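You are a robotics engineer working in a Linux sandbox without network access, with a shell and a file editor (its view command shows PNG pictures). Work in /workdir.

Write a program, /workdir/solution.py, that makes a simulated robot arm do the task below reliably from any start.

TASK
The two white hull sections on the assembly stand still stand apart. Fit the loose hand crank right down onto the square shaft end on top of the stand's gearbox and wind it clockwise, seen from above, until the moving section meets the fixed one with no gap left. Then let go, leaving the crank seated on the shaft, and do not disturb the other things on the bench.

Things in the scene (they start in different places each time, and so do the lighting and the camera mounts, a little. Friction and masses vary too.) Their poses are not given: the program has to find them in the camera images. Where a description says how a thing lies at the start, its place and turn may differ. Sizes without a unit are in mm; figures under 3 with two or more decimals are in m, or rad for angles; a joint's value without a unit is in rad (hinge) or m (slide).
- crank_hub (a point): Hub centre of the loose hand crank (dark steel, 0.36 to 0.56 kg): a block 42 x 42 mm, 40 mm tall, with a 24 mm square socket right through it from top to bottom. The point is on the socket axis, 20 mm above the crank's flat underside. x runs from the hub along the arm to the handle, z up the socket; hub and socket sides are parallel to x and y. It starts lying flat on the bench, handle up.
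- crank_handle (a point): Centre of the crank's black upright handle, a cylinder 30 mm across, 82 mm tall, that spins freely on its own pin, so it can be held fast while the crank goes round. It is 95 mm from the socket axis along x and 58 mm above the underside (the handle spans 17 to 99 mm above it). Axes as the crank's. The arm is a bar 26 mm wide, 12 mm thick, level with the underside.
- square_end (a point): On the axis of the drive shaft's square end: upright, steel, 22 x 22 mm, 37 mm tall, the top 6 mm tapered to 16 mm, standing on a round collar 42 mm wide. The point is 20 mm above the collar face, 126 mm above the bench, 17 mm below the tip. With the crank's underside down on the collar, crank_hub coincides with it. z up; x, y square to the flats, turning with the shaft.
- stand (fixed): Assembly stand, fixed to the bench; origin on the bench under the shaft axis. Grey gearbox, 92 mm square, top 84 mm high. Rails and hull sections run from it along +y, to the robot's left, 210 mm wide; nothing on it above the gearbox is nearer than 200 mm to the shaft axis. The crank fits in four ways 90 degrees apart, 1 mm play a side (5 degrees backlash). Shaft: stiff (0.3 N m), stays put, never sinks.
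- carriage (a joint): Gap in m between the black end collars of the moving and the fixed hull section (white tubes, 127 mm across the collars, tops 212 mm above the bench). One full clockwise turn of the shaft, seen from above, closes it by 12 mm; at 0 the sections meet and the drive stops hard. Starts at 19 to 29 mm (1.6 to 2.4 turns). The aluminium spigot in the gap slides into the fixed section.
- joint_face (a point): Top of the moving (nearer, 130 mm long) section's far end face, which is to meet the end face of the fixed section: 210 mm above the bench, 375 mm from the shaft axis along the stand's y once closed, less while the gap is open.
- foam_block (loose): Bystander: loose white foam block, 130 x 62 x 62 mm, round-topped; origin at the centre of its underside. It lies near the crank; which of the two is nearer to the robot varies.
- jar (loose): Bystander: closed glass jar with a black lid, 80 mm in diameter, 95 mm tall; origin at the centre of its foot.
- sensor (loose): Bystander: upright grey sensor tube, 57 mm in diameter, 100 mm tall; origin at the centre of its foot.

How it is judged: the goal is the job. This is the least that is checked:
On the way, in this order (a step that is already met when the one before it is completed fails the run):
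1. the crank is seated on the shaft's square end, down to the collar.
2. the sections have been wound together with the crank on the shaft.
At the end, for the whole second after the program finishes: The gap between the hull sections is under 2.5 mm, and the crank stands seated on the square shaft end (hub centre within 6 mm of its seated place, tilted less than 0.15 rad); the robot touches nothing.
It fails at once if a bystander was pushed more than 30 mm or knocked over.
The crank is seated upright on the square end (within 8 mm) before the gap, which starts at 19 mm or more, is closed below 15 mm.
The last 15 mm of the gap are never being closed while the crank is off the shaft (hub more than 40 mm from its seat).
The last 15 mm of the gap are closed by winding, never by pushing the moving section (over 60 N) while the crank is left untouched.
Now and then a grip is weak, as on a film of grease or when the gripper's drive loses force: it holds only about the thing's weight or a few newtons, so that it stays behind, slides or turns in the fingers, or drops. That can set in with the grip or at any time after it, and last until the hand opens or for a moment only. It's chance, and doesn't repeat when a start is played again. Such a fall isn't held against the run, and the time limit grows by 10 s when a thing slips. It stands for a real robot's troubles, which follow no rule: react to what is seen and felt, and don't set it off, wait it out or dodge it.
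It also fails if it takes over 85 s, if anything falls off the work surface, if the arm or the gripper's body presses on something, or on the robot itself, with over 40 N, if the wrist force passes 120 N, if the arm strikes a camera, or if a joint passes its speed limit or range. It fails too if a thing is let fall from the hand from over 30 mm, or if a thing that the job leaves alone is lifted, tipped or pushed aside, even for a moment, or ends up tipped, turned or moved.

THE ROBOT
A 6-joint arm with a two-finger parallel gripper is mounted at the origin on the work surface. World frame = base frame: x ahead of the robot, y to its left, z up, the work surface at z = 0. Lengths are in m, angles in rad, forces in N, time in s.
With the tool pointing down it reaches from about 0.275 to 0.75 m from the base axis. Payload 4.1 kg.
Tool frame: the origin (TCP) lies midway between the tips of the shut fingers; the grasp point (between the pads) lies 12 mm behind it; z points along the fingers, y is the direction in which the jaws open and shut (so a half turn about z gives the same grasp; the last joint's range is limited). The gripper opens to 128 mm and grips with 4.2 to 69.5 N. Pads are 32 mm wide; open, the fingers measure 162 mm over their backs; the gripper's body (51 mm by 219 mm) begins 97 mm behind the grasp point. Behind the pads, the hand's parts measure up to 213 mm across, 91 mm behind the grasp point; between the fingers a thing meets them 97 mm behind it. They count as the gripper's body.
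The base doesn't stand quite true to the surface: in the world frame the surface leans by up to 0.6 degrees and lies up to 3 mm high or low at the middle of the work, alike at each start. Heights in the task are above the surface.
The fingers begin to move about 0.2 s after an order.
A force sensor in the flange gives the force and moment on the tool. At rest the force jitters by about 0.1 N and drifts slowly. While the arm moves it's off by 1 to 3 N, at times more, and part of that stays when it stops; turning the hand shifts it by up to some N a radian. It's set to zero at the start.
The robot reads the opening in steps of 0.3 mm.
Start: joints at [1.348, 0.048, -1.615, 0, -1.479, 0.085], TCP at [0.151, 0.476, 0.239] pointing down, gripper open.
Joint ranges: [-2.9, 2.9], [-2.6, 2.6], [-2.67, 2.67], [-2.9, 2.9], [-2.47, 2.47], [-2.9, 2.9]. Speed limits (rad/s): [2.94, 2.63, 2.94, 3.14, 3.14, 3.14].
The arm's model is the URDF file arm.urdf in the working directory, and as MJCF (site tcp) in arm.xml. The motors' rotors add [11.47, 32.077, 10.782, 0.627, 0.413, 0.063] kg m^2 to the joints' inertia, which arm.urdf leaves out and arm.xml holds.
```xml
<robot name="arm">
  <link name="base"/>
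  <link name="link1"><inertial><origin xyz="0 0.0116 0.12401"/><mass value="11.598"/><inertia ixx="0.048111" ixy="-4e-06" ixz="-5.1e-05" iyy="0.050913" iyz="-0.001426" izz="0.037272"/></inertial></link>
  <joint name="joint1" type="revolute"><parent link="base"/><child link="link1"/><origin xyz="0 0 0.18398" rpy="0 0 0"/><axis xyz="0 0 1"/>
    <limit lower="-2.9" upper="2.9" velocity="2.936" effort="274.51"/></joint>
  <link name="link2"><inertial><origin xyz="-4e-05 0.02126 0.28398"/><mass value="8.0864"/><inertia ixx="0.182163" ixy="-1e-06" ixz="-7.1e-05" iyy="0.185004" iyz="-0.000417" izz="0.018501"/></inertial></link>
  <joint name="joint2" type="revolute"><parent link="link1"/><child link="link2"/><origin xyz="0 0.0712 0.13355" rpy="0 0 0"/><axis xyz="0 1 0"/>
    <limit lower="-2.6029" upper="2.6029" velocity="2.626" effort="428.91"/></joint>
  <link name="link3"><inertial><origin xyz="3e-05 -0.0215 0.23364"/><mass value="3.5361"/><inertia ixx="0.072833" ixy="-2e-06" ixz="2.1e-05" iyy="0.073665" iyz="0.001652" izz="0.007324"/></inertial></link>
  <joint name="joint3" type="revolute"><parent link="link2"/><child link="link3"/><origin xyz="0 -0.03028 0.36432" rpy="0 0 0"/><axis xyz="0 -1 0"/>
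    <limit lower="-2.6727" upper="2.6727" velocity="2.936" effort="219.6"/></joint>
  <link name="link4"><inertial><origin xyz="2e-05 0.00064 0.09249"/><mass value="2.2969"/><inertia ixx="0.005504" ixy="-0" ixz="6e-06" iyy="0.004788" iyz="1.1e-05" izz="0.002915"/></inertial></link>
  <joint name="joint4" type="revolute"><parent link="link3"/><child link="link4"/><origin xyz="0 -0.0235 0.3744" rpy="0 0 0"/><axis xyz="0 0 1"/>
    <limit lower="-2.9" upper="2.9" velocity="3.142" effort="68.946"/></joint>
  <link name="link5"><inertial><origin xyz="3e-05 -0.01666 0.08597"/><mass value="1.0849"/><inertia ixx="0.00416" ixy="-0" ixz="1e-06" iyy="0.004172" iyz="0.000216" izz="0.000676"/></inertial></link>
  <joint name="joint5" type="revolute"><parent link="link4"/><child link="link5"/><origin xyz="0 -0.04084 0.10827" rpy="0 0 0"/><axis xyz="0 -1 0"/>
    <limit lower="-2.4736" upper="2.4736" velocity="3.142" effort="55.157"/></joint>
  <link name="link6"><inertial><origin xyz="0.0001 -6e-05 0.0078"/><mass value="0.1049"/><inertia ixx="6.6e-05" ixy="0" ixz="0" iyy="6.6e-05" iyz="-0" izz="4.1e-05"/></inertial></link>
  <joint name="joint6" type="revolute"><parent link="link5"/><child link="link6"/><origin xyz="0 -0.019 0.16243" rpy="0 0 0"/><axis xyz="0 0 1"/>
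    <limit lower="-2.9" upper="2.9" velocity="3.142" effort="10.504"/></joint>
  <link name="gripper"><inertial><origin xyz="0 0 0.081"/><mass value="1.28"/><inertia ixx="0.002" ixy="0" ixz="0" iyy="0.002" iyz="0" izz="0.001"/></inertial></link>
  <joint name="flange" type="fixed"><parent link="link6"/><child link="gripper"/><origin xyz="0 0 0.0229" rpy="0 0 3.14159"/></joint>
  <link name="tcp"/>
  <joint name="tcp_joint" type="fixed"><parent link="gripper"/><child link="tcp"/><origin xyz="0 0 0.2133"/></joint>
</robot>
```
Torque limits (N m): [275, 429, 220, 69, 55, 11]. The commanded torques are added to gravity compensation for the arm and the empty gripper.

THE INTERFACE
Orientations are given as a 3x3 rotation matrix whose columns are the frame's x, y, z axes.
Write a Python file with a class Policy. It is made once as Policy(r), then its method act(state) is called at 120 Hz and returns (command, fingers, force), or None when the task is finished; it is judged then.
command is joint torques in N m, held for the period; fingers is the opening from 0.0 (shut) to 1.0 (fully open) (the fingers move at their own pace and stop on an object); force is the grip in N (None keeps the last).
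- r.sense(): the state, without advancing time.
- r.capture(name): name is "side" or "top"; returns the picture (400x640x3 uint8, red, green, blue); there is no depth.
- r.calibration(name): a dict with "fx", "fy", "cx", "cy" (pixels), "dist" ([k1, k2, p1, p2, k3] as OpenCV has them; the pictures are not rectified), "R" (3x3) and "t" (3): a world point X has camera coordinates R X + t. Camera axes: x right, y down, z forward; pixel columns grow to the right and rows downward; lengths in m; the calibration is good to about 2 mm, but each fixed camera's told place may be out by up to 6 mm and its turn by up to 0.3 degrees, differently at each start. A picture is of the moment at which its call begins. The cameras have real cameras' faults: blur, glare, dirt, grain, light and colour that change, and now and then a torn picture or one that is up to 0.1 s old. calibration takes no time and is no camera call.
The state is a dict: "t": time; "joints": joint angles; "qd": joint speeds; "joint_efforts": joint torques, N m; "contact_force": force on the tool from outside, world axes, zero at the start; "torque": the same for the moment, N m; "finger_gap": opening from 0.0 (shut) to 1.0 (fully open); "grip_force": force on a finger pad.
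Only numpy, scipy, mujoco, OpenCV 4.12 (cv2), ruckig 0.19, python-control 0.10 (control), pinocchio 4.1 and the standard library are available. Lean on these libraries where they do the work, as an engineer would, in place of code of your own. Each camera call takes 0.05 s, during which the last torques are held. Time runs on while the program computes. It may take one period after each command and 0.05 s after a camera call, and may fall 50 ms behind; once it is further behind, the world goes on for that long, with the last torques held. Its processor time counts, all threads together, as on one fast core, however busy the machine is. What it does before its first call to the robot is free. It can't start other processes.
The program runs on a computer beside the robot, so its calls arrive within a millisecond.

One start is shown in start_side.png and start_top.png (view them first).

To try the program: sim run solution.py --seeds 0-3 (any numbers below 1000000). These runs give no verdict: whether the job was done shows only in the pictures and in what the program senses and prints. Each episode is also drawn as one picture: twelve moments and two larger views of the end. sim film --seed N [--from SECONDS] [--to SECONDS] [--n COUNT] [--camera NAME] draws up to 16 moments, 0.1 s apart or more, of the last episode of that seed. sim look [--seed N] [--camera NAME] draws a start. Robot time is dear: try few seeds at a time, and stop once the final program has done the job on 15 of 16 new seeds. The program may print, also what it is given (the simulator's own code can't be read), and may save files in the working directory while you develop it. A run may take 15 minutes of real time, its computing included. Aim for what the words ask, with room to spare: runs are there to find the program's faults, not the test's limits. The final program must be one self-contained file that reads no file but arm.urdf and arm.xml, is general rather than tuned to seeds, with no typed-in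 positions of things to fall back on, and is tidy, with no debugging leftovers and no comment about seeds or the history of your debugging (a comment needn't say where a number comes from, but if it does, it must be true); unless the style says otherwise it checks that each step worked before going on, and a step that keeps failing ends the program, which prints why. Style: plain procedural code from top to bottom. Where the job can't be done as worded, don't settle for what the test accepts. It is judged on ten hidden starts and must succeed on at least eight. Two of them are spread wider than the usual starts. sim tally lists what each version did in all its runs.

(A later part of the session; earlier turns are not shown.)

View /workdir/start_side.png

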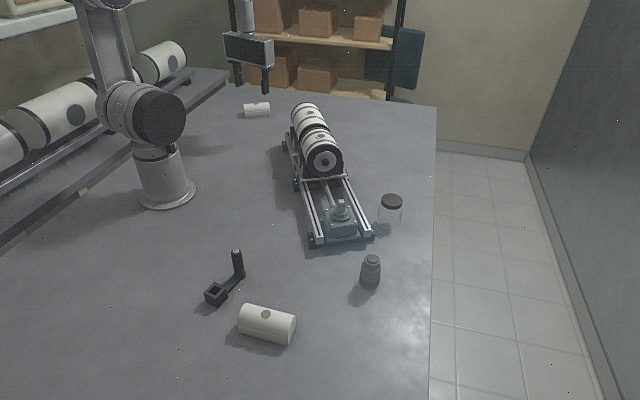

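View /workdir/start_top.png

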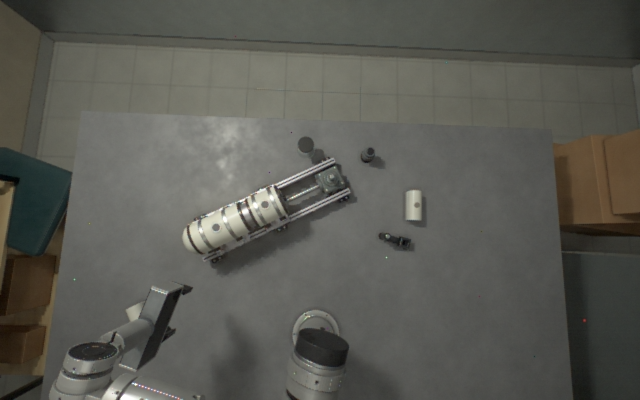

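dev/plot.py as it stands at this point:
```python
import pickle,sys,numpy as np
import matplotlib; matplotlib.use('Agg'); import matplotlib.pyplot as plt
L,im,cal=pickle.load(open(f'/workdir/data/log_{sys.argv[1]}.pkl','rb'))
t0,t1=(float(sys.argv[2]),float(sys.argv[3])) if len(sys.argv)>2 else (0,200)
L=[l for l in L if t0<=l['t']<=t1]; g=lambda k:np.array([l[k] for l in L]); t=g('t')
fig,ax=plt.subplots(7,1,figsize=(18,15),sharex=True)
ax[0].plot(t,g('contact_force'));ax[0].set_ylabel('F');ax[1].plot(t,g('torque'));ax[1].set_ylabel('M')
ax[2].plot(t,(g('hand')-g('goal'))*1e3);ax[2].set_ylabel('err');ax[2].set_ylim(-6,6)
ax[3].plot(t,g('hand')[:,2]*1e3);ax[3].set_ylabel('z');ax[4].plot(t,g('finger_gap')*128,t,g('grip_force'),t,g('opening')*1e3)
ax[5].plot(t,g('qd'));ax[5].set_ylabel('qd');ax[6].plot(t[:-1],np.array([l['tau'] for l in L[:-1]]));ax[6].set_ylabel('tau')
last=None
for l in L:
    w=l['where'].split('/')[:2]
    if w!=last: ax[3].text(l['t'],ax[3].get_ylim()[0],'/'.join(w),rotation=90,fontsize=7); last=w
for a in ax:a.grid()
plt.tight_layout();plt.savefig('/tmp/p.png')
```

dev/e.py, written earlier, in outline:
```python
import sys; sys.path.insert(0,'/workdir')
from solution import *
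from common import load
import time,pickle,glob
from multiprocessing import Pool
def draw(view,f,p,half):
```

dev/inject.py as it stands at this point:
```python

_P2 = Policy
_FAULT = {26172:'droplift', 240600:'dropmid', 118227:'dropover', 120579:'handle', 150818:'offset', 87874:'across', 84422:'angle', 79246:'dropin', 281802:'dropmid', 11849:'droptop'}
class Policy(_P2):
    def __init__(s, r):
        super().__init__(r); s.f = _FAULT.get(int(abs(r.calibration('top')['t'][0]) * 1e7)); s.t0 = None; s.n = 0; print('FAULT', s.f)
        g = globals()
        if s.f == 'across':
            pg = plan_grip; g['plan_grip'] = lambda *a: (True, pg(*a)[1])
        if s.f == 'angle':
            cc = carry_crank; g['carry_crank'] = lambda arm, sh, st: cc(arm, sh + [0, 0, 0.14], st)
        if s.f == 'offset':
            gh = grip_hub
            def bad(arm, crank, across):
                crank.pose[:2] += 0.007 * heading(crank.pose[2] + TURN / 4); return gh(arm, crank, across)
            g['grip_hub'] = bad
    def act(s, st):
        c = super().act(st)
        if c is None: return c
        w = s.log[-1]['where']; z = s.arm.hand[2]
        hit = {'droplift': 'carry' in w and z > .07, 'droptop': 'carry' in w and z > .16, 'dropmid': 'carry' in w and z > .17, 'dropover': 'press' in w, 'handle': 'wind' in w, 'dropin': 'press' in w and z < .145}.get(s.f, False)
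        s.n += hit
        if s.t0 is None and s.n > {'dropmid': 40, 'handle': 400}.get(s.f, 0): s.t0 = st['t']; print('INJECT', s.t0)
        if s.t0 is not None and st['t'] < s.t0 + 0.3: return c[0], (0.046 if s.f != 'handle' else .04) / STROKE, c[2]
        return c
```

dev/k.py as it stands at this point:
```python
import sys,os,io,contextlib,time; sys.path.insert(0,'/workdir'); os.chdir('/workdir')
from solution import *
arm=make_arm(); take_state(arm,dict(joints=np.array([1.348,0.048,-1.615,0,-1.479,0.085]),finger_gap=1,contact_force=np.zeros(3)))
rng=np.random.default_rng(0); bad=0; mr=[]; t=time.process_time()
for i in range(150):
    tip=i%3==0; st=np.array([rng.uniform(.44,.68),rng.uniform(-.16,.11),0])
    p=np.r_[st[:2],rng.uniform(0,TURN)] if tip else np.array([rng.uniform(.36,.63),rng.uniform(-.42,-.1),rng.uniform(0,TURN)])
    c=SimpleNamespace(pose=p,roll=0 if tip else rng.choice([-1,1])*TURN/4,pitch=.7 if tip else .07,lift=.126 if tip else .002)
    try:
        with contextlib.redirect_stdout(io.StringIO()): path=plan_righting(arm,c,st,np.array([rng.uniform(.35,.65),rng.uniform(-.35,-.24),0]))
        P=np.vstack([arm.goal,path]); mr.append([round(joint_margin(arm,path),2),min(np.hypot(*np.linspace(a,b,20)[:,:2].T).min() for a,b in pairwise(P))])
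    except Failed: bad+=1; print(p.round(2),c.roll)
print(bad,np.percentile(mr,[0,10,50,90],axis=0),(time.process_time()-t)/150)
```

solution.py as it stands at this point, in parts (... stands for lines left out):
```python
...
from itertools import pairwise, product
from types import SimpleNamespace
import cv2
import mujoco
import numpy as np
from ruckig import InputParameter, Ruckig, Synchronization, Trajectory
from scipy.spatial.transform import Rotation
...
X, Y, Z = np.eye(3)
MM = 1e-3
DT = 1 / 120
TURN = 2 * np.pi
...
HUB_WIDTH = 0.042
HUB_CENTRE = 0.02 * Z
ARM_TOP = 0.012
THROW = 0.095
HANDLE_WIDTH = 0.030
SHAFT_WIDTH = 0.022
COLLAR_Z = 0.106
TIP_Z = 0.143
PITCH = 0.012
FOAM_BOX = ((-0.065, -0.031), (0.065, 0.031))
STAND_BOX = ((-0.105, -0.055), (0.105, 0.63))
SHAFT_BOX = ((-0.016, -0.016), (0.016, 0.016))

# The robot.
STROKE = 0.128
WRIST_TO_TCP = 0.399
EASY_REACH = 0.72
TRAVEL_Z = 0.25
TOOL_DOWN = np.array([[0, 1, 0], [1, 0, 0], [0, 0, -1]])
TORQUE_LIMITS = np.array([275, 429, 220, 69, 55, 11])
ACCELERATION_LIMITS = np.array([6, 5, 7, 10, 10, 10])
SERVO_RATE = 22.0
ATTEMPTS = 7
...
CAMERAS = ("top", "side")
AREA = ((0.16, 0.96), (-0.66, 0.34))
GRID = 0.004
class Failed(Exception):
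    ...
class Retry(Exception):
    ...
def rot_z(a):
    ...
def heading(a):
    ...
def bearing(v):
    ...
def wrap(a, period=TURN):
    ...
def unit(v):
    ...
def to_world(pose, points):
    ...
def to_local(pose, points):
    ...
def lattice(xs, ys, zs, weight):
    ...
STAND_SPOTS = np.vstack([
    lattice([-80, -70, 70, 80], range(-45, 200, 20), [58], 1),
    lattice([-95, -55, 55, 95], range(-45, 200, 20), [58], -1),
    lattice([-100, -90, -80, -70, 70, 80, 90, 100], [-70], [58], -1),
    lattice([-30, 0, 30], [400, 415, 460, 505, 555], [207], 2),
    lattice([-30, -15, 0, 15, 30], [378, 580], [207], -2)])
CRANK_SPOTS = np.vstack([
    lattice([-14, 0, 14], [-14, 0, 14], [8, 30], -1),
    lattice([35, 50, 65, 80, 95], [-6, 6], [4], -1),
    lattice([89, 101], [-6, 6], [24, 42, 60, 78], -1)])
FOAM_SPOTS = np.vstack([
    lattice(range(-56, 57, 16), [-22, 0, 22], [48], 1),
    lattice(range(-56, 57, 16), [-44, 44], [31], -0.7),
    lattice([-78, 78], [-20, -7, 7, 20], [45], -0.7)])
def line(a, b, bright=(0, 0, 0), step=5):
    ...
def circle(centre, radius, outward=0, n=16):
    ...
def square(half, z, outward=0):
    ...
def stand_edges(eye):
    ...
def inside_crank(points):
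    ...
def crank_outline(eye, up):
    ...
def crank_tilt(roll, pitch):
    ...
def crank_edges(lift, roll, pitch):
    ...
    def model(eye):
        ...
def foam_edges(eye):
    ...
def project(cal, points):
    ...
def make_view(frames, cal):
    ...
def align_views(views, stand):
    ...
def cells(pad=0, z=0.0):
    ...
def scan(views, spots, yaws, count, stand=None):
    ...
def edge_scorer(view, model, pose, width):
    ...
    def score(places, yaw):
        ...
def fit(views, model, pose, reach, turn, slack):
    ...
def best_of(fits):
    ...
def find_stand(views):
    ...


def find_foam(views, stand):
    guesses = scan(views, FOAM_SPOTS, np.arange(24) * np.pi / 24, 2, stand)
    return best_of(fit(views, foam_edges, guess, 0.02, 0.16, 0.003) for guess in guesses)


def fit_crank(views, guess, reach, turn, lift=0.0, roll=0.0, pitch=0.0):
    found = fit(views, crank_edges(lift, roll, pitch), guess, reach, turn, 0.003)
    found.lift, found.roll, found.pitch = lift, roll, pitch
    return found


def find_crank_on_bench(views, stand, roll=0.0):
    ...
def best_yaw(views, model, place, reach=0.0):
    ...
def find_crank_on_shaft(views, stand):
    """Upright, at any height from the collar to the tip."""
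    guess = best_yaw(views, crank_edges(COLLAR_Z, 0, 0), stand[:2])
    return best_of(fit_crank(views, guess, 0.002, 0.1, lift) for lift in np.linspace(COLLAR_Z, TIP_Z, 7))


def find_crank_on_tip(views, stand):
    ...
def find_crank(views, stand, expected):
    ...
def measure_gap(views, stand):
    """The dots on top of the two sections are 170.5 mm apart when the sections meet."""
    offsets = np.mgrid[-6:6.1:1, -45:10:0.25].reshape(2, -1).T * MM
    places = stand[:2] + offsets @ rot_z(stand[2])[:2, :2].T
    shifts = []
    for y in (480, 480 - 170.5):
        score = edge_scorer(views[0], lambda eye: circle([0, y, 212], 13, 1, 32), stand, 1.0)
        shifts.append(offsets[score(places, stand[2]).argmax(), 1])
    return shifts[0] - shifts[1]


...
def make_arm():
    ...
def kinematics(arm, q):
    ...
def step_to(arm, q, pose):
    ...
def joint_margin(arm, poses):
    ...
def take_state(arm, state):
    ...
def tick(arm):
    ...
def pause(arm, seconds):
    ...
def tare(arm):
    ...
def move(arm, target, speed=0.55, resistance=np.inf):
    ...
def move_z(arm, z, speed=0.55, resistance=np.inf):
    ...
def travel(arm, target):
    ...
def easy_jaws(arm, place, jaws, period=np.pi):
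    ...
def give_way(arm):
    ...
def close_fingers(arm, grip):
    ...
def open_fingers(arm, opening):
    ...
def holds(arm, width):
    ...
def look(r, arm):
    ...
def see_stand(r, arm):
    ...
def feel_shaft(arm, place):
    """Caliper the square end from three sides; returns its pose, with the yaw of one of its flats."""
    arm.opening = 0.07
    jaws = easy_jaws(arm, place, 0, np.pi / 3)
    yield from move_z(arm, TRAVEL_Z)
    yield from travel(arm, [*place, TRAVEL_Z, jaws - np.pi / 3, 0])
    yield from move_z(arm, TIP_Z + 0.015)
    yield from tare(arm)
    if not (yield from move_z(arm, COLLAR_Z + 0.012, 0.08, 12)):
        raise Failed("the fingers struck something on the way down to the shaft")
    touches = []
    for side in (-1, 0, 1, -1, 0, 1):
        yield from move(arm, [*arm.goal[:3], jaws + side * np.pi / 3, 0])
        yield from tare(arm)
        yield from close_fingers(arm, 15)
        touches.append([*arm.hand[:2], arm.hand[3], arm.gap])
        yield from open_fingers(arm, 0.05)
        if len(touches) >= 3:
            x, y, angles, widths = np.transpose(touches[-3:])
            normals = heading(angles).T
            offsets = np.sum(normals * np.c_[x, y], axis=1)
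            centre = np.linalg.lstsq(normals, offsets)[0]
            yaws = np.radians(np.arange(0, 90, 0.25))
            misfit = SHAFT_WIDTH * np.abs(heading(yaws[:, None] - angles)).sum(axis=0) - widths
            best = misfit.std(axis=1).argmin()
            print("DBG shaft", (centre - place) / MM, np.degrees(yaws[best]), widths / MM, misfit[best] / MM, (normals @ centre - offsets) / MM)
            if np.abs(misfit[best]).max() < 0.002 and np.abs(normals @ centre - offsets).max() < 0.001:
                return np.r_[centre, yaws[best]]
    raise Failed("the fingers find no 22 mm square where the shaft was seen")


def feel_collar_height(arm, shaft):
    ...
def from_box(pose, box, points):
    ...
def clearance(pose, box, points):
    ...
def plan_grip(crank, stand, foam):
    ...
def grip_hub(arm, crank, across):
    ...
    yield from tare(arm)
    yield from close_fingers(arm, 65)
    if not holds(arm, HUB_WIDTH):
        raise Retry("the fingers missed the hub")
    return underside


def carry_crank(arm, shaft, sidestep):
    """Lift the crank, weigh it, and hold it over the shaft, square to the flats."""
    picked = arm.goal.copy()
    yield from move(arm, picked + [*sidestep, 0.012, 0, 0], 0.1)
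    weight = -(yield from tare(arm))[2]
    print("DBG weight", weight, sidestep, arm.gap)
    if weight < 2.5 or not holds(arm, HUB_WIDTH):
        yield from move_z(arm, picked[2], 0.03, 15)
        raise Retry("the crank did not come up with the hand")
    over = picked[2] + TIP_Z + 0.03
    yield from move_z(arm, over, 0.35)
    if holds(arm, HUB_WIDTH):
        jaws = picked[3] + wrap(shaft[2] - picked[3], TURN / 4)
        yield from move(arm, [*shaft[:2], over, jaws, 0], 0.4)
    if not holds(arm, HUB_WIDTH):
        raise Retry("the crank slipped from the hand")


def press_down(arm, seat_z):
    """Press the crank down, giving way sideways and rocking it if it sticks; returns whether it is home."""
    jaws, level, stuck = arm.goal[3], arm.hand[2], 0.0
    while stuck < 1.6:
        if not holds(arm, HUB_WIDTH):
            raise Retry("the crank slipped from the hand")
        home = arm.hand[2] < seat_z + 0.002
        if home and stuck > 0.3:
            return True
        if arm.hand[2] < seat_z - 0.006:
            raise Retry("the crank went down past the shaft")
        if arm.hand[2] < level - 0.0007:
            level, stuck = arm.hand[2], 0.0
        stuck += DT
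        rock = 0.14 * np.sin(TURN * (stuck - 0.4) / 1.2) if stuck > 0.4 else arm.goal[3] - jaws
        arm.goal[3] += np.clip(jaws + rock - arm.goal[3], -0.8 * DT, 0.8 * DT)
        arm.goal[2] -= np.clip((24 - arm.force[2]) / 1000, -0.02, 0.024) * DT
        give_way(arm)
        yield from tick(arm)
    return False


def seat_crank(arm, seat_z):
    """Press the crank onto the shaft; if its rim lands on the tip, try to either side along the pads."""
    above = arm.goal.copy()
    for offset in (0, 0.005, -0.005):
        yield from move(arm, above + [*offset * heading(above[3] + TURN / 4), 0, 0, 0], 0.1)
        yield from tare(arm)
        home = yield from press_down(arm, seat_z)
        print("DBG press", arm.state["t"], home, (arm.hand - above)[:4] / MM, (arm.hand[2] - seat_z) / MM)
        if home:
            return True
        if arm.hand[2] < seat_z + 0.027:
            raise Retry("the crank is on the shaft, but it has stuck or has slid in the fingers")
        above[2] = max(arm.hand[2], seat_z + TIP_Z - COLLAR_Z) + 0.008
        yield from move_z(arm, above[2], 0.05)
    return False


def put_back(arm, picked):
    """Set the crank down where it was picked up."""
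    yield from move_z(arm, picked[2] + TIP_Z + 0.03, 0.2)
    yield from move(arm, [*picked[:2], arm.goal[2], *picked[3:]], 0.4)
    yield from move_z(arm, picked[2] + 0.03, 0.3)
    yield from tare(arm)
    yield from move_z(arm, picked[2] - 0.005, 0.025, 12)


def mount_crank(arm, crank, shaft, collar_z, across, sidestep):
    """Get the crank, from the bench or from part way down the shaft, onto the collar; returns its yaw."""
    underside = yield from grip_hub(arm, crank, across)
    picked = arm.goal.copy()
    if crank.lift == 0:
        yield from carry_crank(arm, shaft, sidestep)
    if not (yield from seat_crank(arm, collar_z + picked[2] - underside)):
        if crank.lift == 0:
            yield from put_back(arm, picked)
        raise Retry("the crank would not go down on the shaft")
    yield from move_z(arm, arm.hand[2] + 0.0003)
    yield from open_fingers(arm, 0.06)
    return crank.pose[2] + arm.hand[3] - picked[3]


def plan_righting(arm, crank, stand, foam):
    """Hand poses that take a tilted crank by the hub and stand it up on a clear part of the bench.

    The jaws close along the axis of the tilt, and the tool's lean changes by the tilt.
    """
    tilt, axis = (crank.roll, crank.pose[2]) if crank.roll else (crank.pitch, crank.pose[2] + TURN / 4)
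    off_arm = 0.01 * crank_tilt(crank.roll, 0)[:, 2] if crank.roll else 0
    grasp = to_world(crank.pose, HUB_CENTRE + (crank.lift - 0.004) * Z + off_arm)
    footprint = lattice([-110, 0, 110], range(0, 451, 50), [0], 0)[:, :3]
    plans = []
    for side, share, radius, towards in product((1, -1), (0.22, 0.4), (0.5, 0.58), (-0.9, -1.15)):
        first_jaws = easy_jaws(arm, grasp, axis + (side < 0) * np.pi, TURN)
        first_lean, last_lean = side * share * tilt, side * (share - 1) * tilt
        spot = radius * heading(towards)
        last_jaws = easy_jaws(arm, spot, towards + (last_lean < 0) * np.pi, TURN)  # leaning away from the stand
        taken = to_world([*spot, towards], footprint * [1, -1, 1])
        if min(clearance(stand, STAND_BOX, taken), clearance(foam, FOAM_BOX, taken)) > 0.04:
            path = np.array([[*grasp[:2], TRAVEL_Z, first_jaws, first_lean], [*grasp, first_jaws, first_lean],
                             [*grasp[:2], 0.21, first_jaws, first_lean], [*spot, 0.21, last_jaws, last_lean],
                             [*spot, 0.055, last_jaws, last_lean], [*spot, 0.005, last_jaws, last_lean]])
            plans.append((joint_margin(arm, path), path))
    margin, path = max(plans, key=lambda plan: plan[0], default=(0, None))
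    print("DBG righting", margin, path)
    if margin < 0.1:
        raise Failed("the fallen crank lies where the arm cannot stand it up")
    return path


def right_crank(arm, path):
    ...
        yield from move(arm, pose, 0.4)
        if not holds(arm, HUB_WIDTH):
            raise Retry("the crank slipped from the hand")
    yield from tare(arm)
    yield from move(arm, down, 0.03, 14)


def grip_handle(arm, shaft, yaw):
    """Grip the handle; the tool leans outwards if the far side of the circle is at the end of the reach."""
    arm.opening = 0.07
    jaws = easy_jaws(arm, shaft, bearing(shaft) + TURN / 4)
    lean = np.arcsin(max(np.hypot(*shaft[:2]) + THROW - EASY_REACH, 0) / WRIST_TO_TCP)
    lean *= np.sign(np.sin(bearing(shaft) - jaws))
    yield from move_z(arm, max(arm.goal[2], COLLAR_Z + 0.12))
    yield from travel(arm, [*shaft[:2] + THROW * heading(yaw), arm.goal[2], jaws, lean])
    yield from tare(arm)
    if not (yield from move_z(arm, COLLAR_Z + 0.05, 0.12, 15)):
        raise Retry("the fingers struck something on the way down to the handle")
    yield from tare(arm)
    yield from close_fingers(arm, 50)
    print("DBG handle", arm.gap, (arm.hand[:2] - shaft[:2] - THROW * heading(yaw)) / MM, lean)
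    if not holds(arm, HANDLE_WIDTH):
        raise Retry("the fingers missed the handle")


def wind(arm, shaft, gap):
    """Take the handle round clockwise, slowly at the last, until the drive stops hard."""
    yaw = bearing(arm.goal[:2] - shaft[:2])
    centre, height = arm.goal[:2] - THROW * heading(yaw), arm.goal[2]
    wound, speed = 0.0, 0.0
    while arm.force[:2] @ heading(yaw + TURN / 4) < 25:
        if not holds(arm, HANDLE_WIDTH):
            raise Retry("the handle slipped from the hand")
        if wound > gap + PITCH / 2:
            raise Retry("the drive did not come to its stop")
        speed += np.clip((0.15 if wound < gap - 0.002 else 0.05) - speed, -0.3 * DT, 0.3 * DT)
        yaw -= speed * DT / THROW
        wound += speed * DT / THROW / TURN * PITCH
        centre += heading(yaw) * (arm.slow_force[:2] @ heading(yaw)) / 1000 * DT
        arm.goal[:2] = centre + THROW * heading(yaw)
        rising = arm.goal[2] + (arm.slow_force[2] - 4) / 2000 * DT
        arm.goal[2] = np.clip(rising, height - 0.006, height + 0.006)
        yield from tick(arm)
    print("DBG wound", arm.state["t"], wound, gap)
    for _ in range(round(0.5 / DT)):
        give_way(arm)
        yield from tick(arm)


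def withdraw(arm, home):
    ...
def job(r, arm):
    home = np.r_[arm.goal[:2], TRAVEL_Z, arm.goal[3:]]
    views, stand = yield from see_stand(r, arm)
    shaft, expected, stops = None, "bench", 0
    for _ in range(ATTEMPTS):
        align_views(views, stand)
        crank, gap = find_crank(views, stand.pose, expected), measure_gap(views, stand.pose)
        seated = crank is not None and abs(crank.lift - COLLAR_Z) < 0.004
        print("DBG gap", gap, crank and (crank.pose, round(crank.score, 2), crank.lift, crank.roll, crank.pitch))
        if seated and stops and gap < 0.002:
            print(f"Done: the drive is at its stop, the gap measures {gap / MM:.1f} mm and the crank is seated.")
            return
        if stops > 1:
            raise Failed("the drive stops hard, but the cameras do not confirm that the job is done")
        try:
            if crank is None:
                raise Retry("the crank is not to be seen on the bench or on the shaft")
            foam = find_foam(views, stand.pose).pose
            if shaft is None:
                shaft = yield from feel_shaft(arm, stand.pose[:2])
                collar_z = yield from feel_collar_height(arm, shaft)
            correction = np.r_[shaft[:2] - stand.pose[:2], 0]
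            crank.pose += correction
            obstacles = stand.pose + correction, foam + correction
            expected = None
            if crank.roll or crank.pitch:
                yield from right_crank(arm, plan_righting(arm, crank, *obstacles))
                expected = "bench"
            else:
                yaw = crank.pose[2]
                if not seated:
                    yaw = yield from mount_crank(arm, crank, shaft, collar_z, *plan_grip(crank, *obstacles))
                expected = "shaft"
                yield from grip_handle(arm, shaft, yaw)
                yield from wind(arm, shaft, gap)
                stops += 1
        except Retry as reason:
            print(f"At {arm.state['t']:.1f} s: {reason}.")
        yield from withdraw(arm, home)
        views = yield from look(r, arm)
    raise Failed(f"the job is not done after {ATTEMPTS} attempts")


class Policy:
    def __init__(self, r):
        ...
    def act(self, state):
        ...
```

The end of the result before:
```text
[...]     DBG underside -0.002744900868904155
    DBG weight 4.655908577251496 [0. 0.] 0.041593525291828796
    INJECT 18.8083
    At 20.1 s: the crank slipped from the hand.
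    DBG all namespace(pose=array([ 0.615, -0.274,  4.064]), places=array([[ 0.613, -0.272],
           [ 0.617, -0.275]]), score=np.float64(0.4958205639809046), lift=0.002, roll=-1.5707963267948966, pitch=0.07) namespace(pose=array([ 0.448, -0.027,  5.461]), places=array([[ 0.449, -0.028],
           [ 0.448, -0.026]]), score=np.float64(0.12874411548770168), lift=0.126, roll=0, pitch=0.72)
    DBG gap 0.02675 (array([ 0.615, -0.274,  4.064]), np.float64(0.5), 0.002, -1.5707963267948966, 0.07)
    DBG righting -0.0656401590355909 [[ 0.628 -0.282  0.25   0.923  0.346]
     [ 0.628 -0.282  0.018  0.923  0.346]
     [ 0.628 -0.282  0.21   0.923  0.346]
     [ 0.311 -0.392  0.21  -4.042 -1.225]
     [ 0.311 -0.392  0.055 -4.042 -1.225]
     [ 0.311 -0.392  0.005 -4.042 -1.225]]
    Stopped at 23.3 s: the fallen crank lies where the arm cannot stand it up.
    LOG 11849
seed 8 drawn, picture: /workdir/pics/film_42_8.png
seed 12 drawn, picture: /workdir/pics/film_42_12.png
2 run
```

```bash
cd /workdir; python - <<'E'
s=open('solution.py').read()
def rep(a,b):
    global s
    assert s.count(a)==1,(s.count(a),a); s=s.replace(a,b)
def between(a,b,new):
    global s
    i=s.index(a); j=s.index(b,i); s=s[:i]+new+s[j:]
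rep("lift=0.0, roll=0.0, pitch=0.0):","lift=0.0, roll=0.0, pitch=0.0, slack=0.003):")
rep("guess, reach, turn, 0.003)","guess, reach, turn, slack)")
rep("best_of(fit_crank(views, guess, 0.002, 0.1, lift) for lift in np.linspace(COLLAR_Z, TIP_Z, 7))","best_of(fit_crank(views, guess, 0.002, 0.1, lift, slack=0.0015)\n                   for lift in np.linspace(COLLAR_Z, TIP_Z, 7))")
between("    offsets = np.mgrid[-6","    return shifts[0]",'''    shifts = []
    for y, travel_mm in ((480, 0), (480 - 170.5, 38)):
        offsets = np.mgrid[-5:5.1:1, -5 - travel_mm:5.1:0.25].reshape(2, -1).T * MM
        places = stand[:2] + offsets @ rot_z(stand[2])[:2, :2].T
        score = edge_scorer(views[0], lambda eye: circle([0, y, 212], 13, 1, 32), stand, 1.0)
        shifts.append(offsets[score(places, stand[2]).argmax(), 1])
''')
rep("if np.abs(misfit[best]).max() < 0.002 and np.abs(normals @ centre - offsets).max() < 0.001:",
    "square_fits = misfit[best].std() < 0.0005 and abs(misfit[best].mean()) < 0.002\n            if square_fits and np.abs(normals @ centre - offsets).max() < 0.001:")
between("def carry_crank","def press_down",'''def lift_crank(arm, sidestep):
    """Raise the crank a little and weigh it; grip afresh if it has stayed behind."""
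    picked = arm.goal.copy()
    for _ in range(3):
        yield from move(arm, picked + [*sidestep, 0.012, 0, 0], 0.1)
        weight = -(yield from tare(arm))[2]
        print("DBG weight", weight, sidestep, arm.gap)
        if weight > 2.8 and holds(arm, HUB_WIDTH):
            return
        print(f"At {arm.state['t']:.1f} s: the hand bears only {weight:.1f} N of the crank; gripping again.")
        if not (yield from move(arm, picked, 0.03, 20)):
            break
        yield from open_fingers(arm, 0.06)
        yield from tare(arm)
        yield from close_fingers(arm, 65)
    raise Retry("the crank did not come up with the hand")


def carry_crank(arm, shaft, height):
    """Bring the crank over the shaft, square to the flats."""
    yield from move_z(arm, height, 0.35)
    if holds(arm, HUB_WIDTH):
        jaws = arm.goal[3] + wrap(shaft[2] - arm.goal[3], TURN / 4)
        yield from move(arm, [*shaft[:2], height, jaws, 0], 0.4)
    if not holds(arm, HUB_WIDTH):
        raise Retry("the crank slipped")


''')
between("def seat_crank","    yield from move_z(arm, arm.hand[2] + 0.0003)",'''def seat_crank(arm, seat_z):
    """Press the crank onto the shaft; if its rim lands on the tip, try to either side along the pads."""
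    above = arm.goal.copy()
    for offset in (0, 0.005, -0.005):
        yield from move(arm, above + [*offset * heading(above[3] + TURN / 4), 0, 0, 0], 0.1)
        yield from tare(arm)
        home = yield from press_down(arm, seat_z)
        print("DBG press", arm.state["t"], home, (arm.hand - above)[:4] / MM, (arm.hand[2] - seat_z) / MM)
        if home:
            return
        if arm.hand[2] < seat_z + ENGAGED:
            raise Retry("the crank is on the shaft, but it has stuck or has slid in the fingers")
        above[2] = max(arm.hand[2], seat_z + TIP_Z - COLLAR_Z) + 0.008
        yield from move_z(arm, above[2], 0.05)
    raise Retry("the crank would not go onto the shaft")


def set_down(arm):
    """Lower the crank, however it hangs in the fingers, until it bears on the bench."""
    yield from move_z(arm, 0.13, 0.4)
    yield from tare(arm)
    if (yield from move_z(arm, 0.045, 0.1, 14)):
        yield from move_z(arm, 0.005, 0.03, 14)


def mount_crank(arm, crank, shaft, collar_z, across, sidestep):
    """Get the crank, from the bench or from part way down the shaft, onto the collar; returns its yaw."""
    underside = yield from grip_hub(arm, crank, across)
    picked = arm.goal.copy()
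    seat_z = collar_z + picked[2] - underside
    over_z = collar_z + picked[2] - underside + TIP_Z - COLLAR_Z + 0.028
    try:
        if crank.lift == 0:
            yield from lift_crank(arm, sidestep)
            yield from carry_crank(arm, shaft, over_z)
        yield from seat_crank(arm, seat_z)
    except Retry:
        yield from pause(arm, 0.25)
        if crank.lift == 0 and arm.gap > 0.006 and arm.hand[2] > seat_z + ENGAGED:  # still held, and high up
            yield from move_z(arm, over_z + 0.02, 0.2)
            yield from move(arm, [*picked[:2] + sidestep, arm.goal[2], *picked[3:]], 0.4)
            yield from set_down(arm)
        raise
''')
rep("over_z = collar_z + picked[2] - underside + TIP_Z","over_z = seat_z + TIP_Z")
rep('''            raise Retry("the crank slipped from the hand")
        home''','''            raise Retry("the crank slipped")
        home''')
rep("PITCH = 0.012\n","ENGAGED = 0.027  # the crank is past the taper when it is less than this above the collar\nPITCH = 0.012\nWIDEST_GAP = 0.029\n")
rep("if wound > gap + PITCH / 2:","if wound > max(gap, WIDEST_GAP) + PITCH / 2:")
rep("for side, share, radius, towards in product((1, -1), (0.22, 0.4), (0.5, 0.58), (-0.9, -1.15)):","for share, side, radius, towards in product((0.22, 0.4, 0.12), (1, -1), (0.5, 0.58), (-0.9, -1.15)):")
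between("            path = np.array([[*grasp[:2], TRAVEL_Z","def grip_handle",'''            path = np.array([[*grasp[:2], TRAVEL_Z, first_jaws, 0],
                             [*grasp[:2], grasp[2] + 0.09, first_jaws, first_lean],
                             [*grasp, first_jaws, first_lean],
                             [*grasp[:2], 0.21, first_jaws, 0],
                             [*spot, 0.21, last_jaws, last_lean],
                             [*spot, 0.005, last_jaws, last_lean]])
            plans.append((joint_margin(arm, path), path))
    margin, path = max(plans, key=lambda plan: min(plan[0], 0.4), default=(0, None))
    print("DBG righting", margin, path)
    if margin < 0.1:
        raise Failed("the fallen crank lies where the arm cannot stand it up")
    return path


def right_crank(arm, path):
    over, near, grasp, lifted, upright = path[:5]
    arm.opening = 0.062
    yield from travel(arm, over)
    yield from move(arm, near, 0.3)
    yield from tare(arm)
    if not (yield from move(arm, grasp, 0.1, 15)):
        raise Retry("the hand struck something on the way down to the fallen crank")
    yield from tare(arm)
    yield from close_fingers(arm, 69)
    if not holds(arm, HUB_WIDTH):
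        raise Retry("the fingers missed the hub of the fallen crank")
    if not (yield from move_z(arm, grasp[2] + 0.025, 0.05, 35)):
        raise Retry("the fallen crank is caught fast")
    for pose in (lifted, upright):
        yield from move(arm, pose, 0.4)
        if arm.gap < 0.006:
            raise Retry("the crank slipped")
    yield from set_down(arm)


''')
rep('''        seated = crank is not None and abs(crank.lift - COLLAR_Z) < 0.004
''','''        leeway = 0.008 if expected == "shaft" else 0.004  # more once the seating has been felt
        seated = crank is not None and abs(crank.lift - COLLAR_Z) < leeway
''')
open('solution.py','w').write(s)
E
sed -i 's/cc(arm, sh + \[0, 0, 0.14\], st)/cc(arm, sh + [0, 0, 0.14], st)/' dev/inject.py
sed -i 's/P=np.vstack(\[arm.goal,path\])/P=path/' dev/k.py; python dev/k.py
cat solution.py dev/tail.py dev/inject.py > injected.py; sim run injected.py --seeds 1,2,12 2>&1| grep -vE "DBG (room|stand|shaft|collar|all)" | cut -c1-200
```

```text
0 [[0.34       0.41173314]
 [0.43       0.43211211]
 [0.53       0.49440451]
 [0.74       0.57878679]] 0.7627770618066667
seed 1: ran (73.15 s, 3.64 s of it while the program computed)
  peaks (forces smoothed over 0.04 s; joint_speed as a share of its limit): {'wrist_N': 24.78, 'joint_speed': 0.58}
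  printed:
    FAULT dropmid
    DBG gap 0.0235 (array([ 0.603, -0.28 ,  3.284]), np.float64(0.51), 0.0, 0.0, 0.0)
    DBG underside -0.002488665403505886
    DBG weight 5.3790563316544215 [ 0.001 -0.006] 0.041593525291828796
    INJECT 19.2417
    At 20.6 s: the crank slipped.
           [ 0.576, -0.065]]), score=np.float64(0.39260328299508607), lift=0.002, roll=1.5707963267948966, pitch=0.07) namespace(pose=array([0.468, 0.088, 5.474]), places=array([[0.468, 0.088],
           [0.468, 0.088]]), score=np.float64(0.19168540237893994), lift=0.12, roll=0, pitch=0.6)
    DBG gap 0.0235 (array([ 0.575, -0.064,  3.463]), np.float64(0.39), 0.002, 1.5707963267948966, 0.07)
    DBG righting 0.5687412185397835 [[ 0.574 -0.056  0.25  -2.82   0.   ]
     [ 0.574 -0.056  0.108 -2.82   0.346]
     [ 0.574 -0.056  0.018 -2.82   0.346]
     [ 0.574 -0.056  0.21  -2.82   0.   ]
     [ 0.311 -0.392  0.21  -4.042 -1.225]
     [ 0.311 -0.392  0.005 -4.042 -1.225]]
    DBG gap 0.0235 (array([ 0.307, -0.39 ,  2.181]), np.float64(0.54), 0.0, 0.0, 0.0)
    DBG underside -0.0021920966723932185
    DBG weight 5.479351351105756 [0. 0.] 0.041593525291828796
    DBG press 55.7167 True [  1.391  -0.056 -64.518   1.113] 0.4817925114388999
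    DBG handle 0.029343377431906615 [0.321 1.578] 0.0
    DBG wound 67.8333 0.02308165503630068 0.0235
    DBG gap 0.001 (array([0.47 , 0.087, 2.199]), np.float64(0.3), np.float64(0.11216666666666666), 0.0, 0.0)
    Done: the drive is at its stop, the gap measures 1.0 mm and the crank is seated.
    LOG 240600
seed 2: ran (48.96 s, 3.89 s of it while the program computed)
  peaks (forces smoothed over 0.04 s; joint_speed as a share of its limit): {'wrist_N': 23.24, 'joint_speed': 0.74}
  printed:
    FAULT dropover
    DBG gap 0.02125 (array([ 0.343, -0.313,  1.065]), np.float64(0.59), 0.0, 0.0, 0.0)
    DBG underside -0.0019174673183079034
    DBG weight 3.9604332289201416 [0. 0.] 0.041593525291828796
    INJECT 20.3083
    At 25.3 s: the crank slipped.
           [ 0.779, -0.23 ]]), score=np.float64(0.2254112352778215), lift=0.0, roll=0.0, pitch=0.0) namespace(pose=array([ 0.518, -0.12 ,  0.402]), places=array([[ 0.518, -0.12 ],
           [ 0.518, -0.12 ]]), score=np.float64(0.456303114287292), lift=np.float64(0.106), roll=0.0, pitch=0.0)
    DBG gap 0.02125 (array([ 0.518, -0.12 ,  0.402]), np.float64(0.46), np.float64(0.106), 0.0, 0.0)
    DBG handle 0.02905849027237354 [0.105 0.052] 0.0
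    DBG wound 43.2917 0.02069433088992237 0.02125
    DBG gap 0.001 (array([ 0.513, -0.119,  2.332]), np.float64(0.4), np.float64(0.106), 0.0, 0.0)
    Done: the drive is at its stop, the gap measures 1.0 mm and the crank is seated.
    LOG 118227
seed 12: ran (63.68 s, 5.05 s of it while the program computed)
  peaks (forces smoothed over 0.04 s; joint_speed as a share of its limit): {'wrist_N': 23.64, 'joint_speed': 0.64}
  printed:
    FAULT droptop
    DBG gap 0.02675 (array([ 0.55 , -0.291,  4.63 ]), np.float64(0.55), 0.0, 0.0, 0.0)
    DBG underside -0.0027447546577999866
    DBG weight 4.87734403750182 [0. 0.] 0.041593525291828796
    INJECT 18.7667
    At 20.3 s: the crank slipped.
           [ 0.558, -0.332]]), score=np.float64(0.5954577282890252), lift=0.0, roll=0.0, pitch=0.0) namespace(pose=array([ 0.448, -0.027,  5.452]), places=array([[ 0.448, -0.028],
           [ 0.448, -0.026]]), score=np.float64(0.12579870730084597), lift=0.126, roll=0, pitch=0.72)
    DBG gap 0.02675 (array([ 0.556, -0.331,  4.757]), np.float64(0.6), 0.0, 0.0, 0.0)
    DBG underside -0.00303027819708342
    DBG weight 4.907931354454298 [0. 0.] 0.041593525291828796
    DBG press 38.1417 False [  0.808   0.694 -58.643  -8.368] 6.357421682890579
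    At 38.4 s: the crank is on the shaft, but it has stuck or has slid in the fingers.
           [ 0.463, -0.083]]), score=np.float64(0.25985502588145726), lift=0.0, roll=0.0, pitch=0.0) namespace(pose=array([ 0.439, -0.009,  4.927]), places=array([[ 0.439, -0.009],
           [ 0.44 , -0.009]]), score=np.float64(0.4991706492541934), lift=np.float64(0.106), roll=0.0, pitch=0.0)
    DBG gap 0.02675 (array([ 0.439, -0.009,  4.927]), np.float64(0.5), np.float64(0.106), 0.0, 0.0)
    DBG handle 0.029343377431906615 [-0.343 -2.528] 0.0
    DBG wound 58.1083 0.027320202468116103 0.02675
    DBG gap 0.0 (array([ 0.436, -0.006,  3.395]), np.float64(0.45), np.float64(0.106), 0.0, 0.0)
    Done: the drive is at its stop, the gap measures 0.0 mm and the crank is seated.
    LOG 11849
seed 1 drawn, picture: /workdir/pics/film_45_1.png
seed 2 drawn, picture: /workdir/pics/film_45_2.png
seed 12 drawn, picture: /workdir/pics/film_45_12.png
3 run
```

```bash
cd /workdir; python dev/plot.py 118227 19 27; cd dev; cat > m.py <<'E'
from e import *
T=[]
for f in sys.argv[1:]:
    L,im,cal=pickle.load(open(f'/workdir/data/log_{f}.pkl','rb')); mk=lambda k:[make_view([x for n,x in im[k:][:10] if n==c],cal[c]) for c in CAMERAS]
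    s=find_stand(mk(0)); V=mk(-10); align_views(V,s); b=find_crank_on_shaft(V,s.pose)
    for lift in (.1,.106,.112,.118):
        x=fit_crank(V,np.r_[s.pose[:2],b.pose[2]],.002,.1,lift,slack=.0015); print(f,lift,round(x.score,3),(x.pose-s.pose)[:2]*1e3)
        if lift in(.106,.112): T.append(np.vstack([draw(v,x,[*p,x.pose[2]],h) for v,p,h in zip(V,x.places,(26,34))]))
    w=[l for l in L if l['where'].startswith('wind')]; print('wind z',w[0]['hand'][2],w[-1]['hand'][2])
cv2.imwrite('/tmp/a.png',np.hstack(T))
E
python m.py 240600 11849
```

View /tmp/a.png

View /tmp/p.png

```text
240600 0.1 0.231 [2.6 4.7]
240600 0.106 0.273 [3.4 2.7]
240600 0.112 0.298 [ 5.8 -3.8]
240600 0.118 0.255 [ 5.8 -3.8]
wind z 0.156068511336644 0.16083832777558035
11849 0.1 0.461 [-2.7  2.3]
11849 0.106 0.452 [-1.6  1.5]
11849 0.112 0.361 [-1.1  0. ]
11849 0.118 0.374 [-2.2  2.9]
wind z 0.15599557070616016 0.16057755065180154
```

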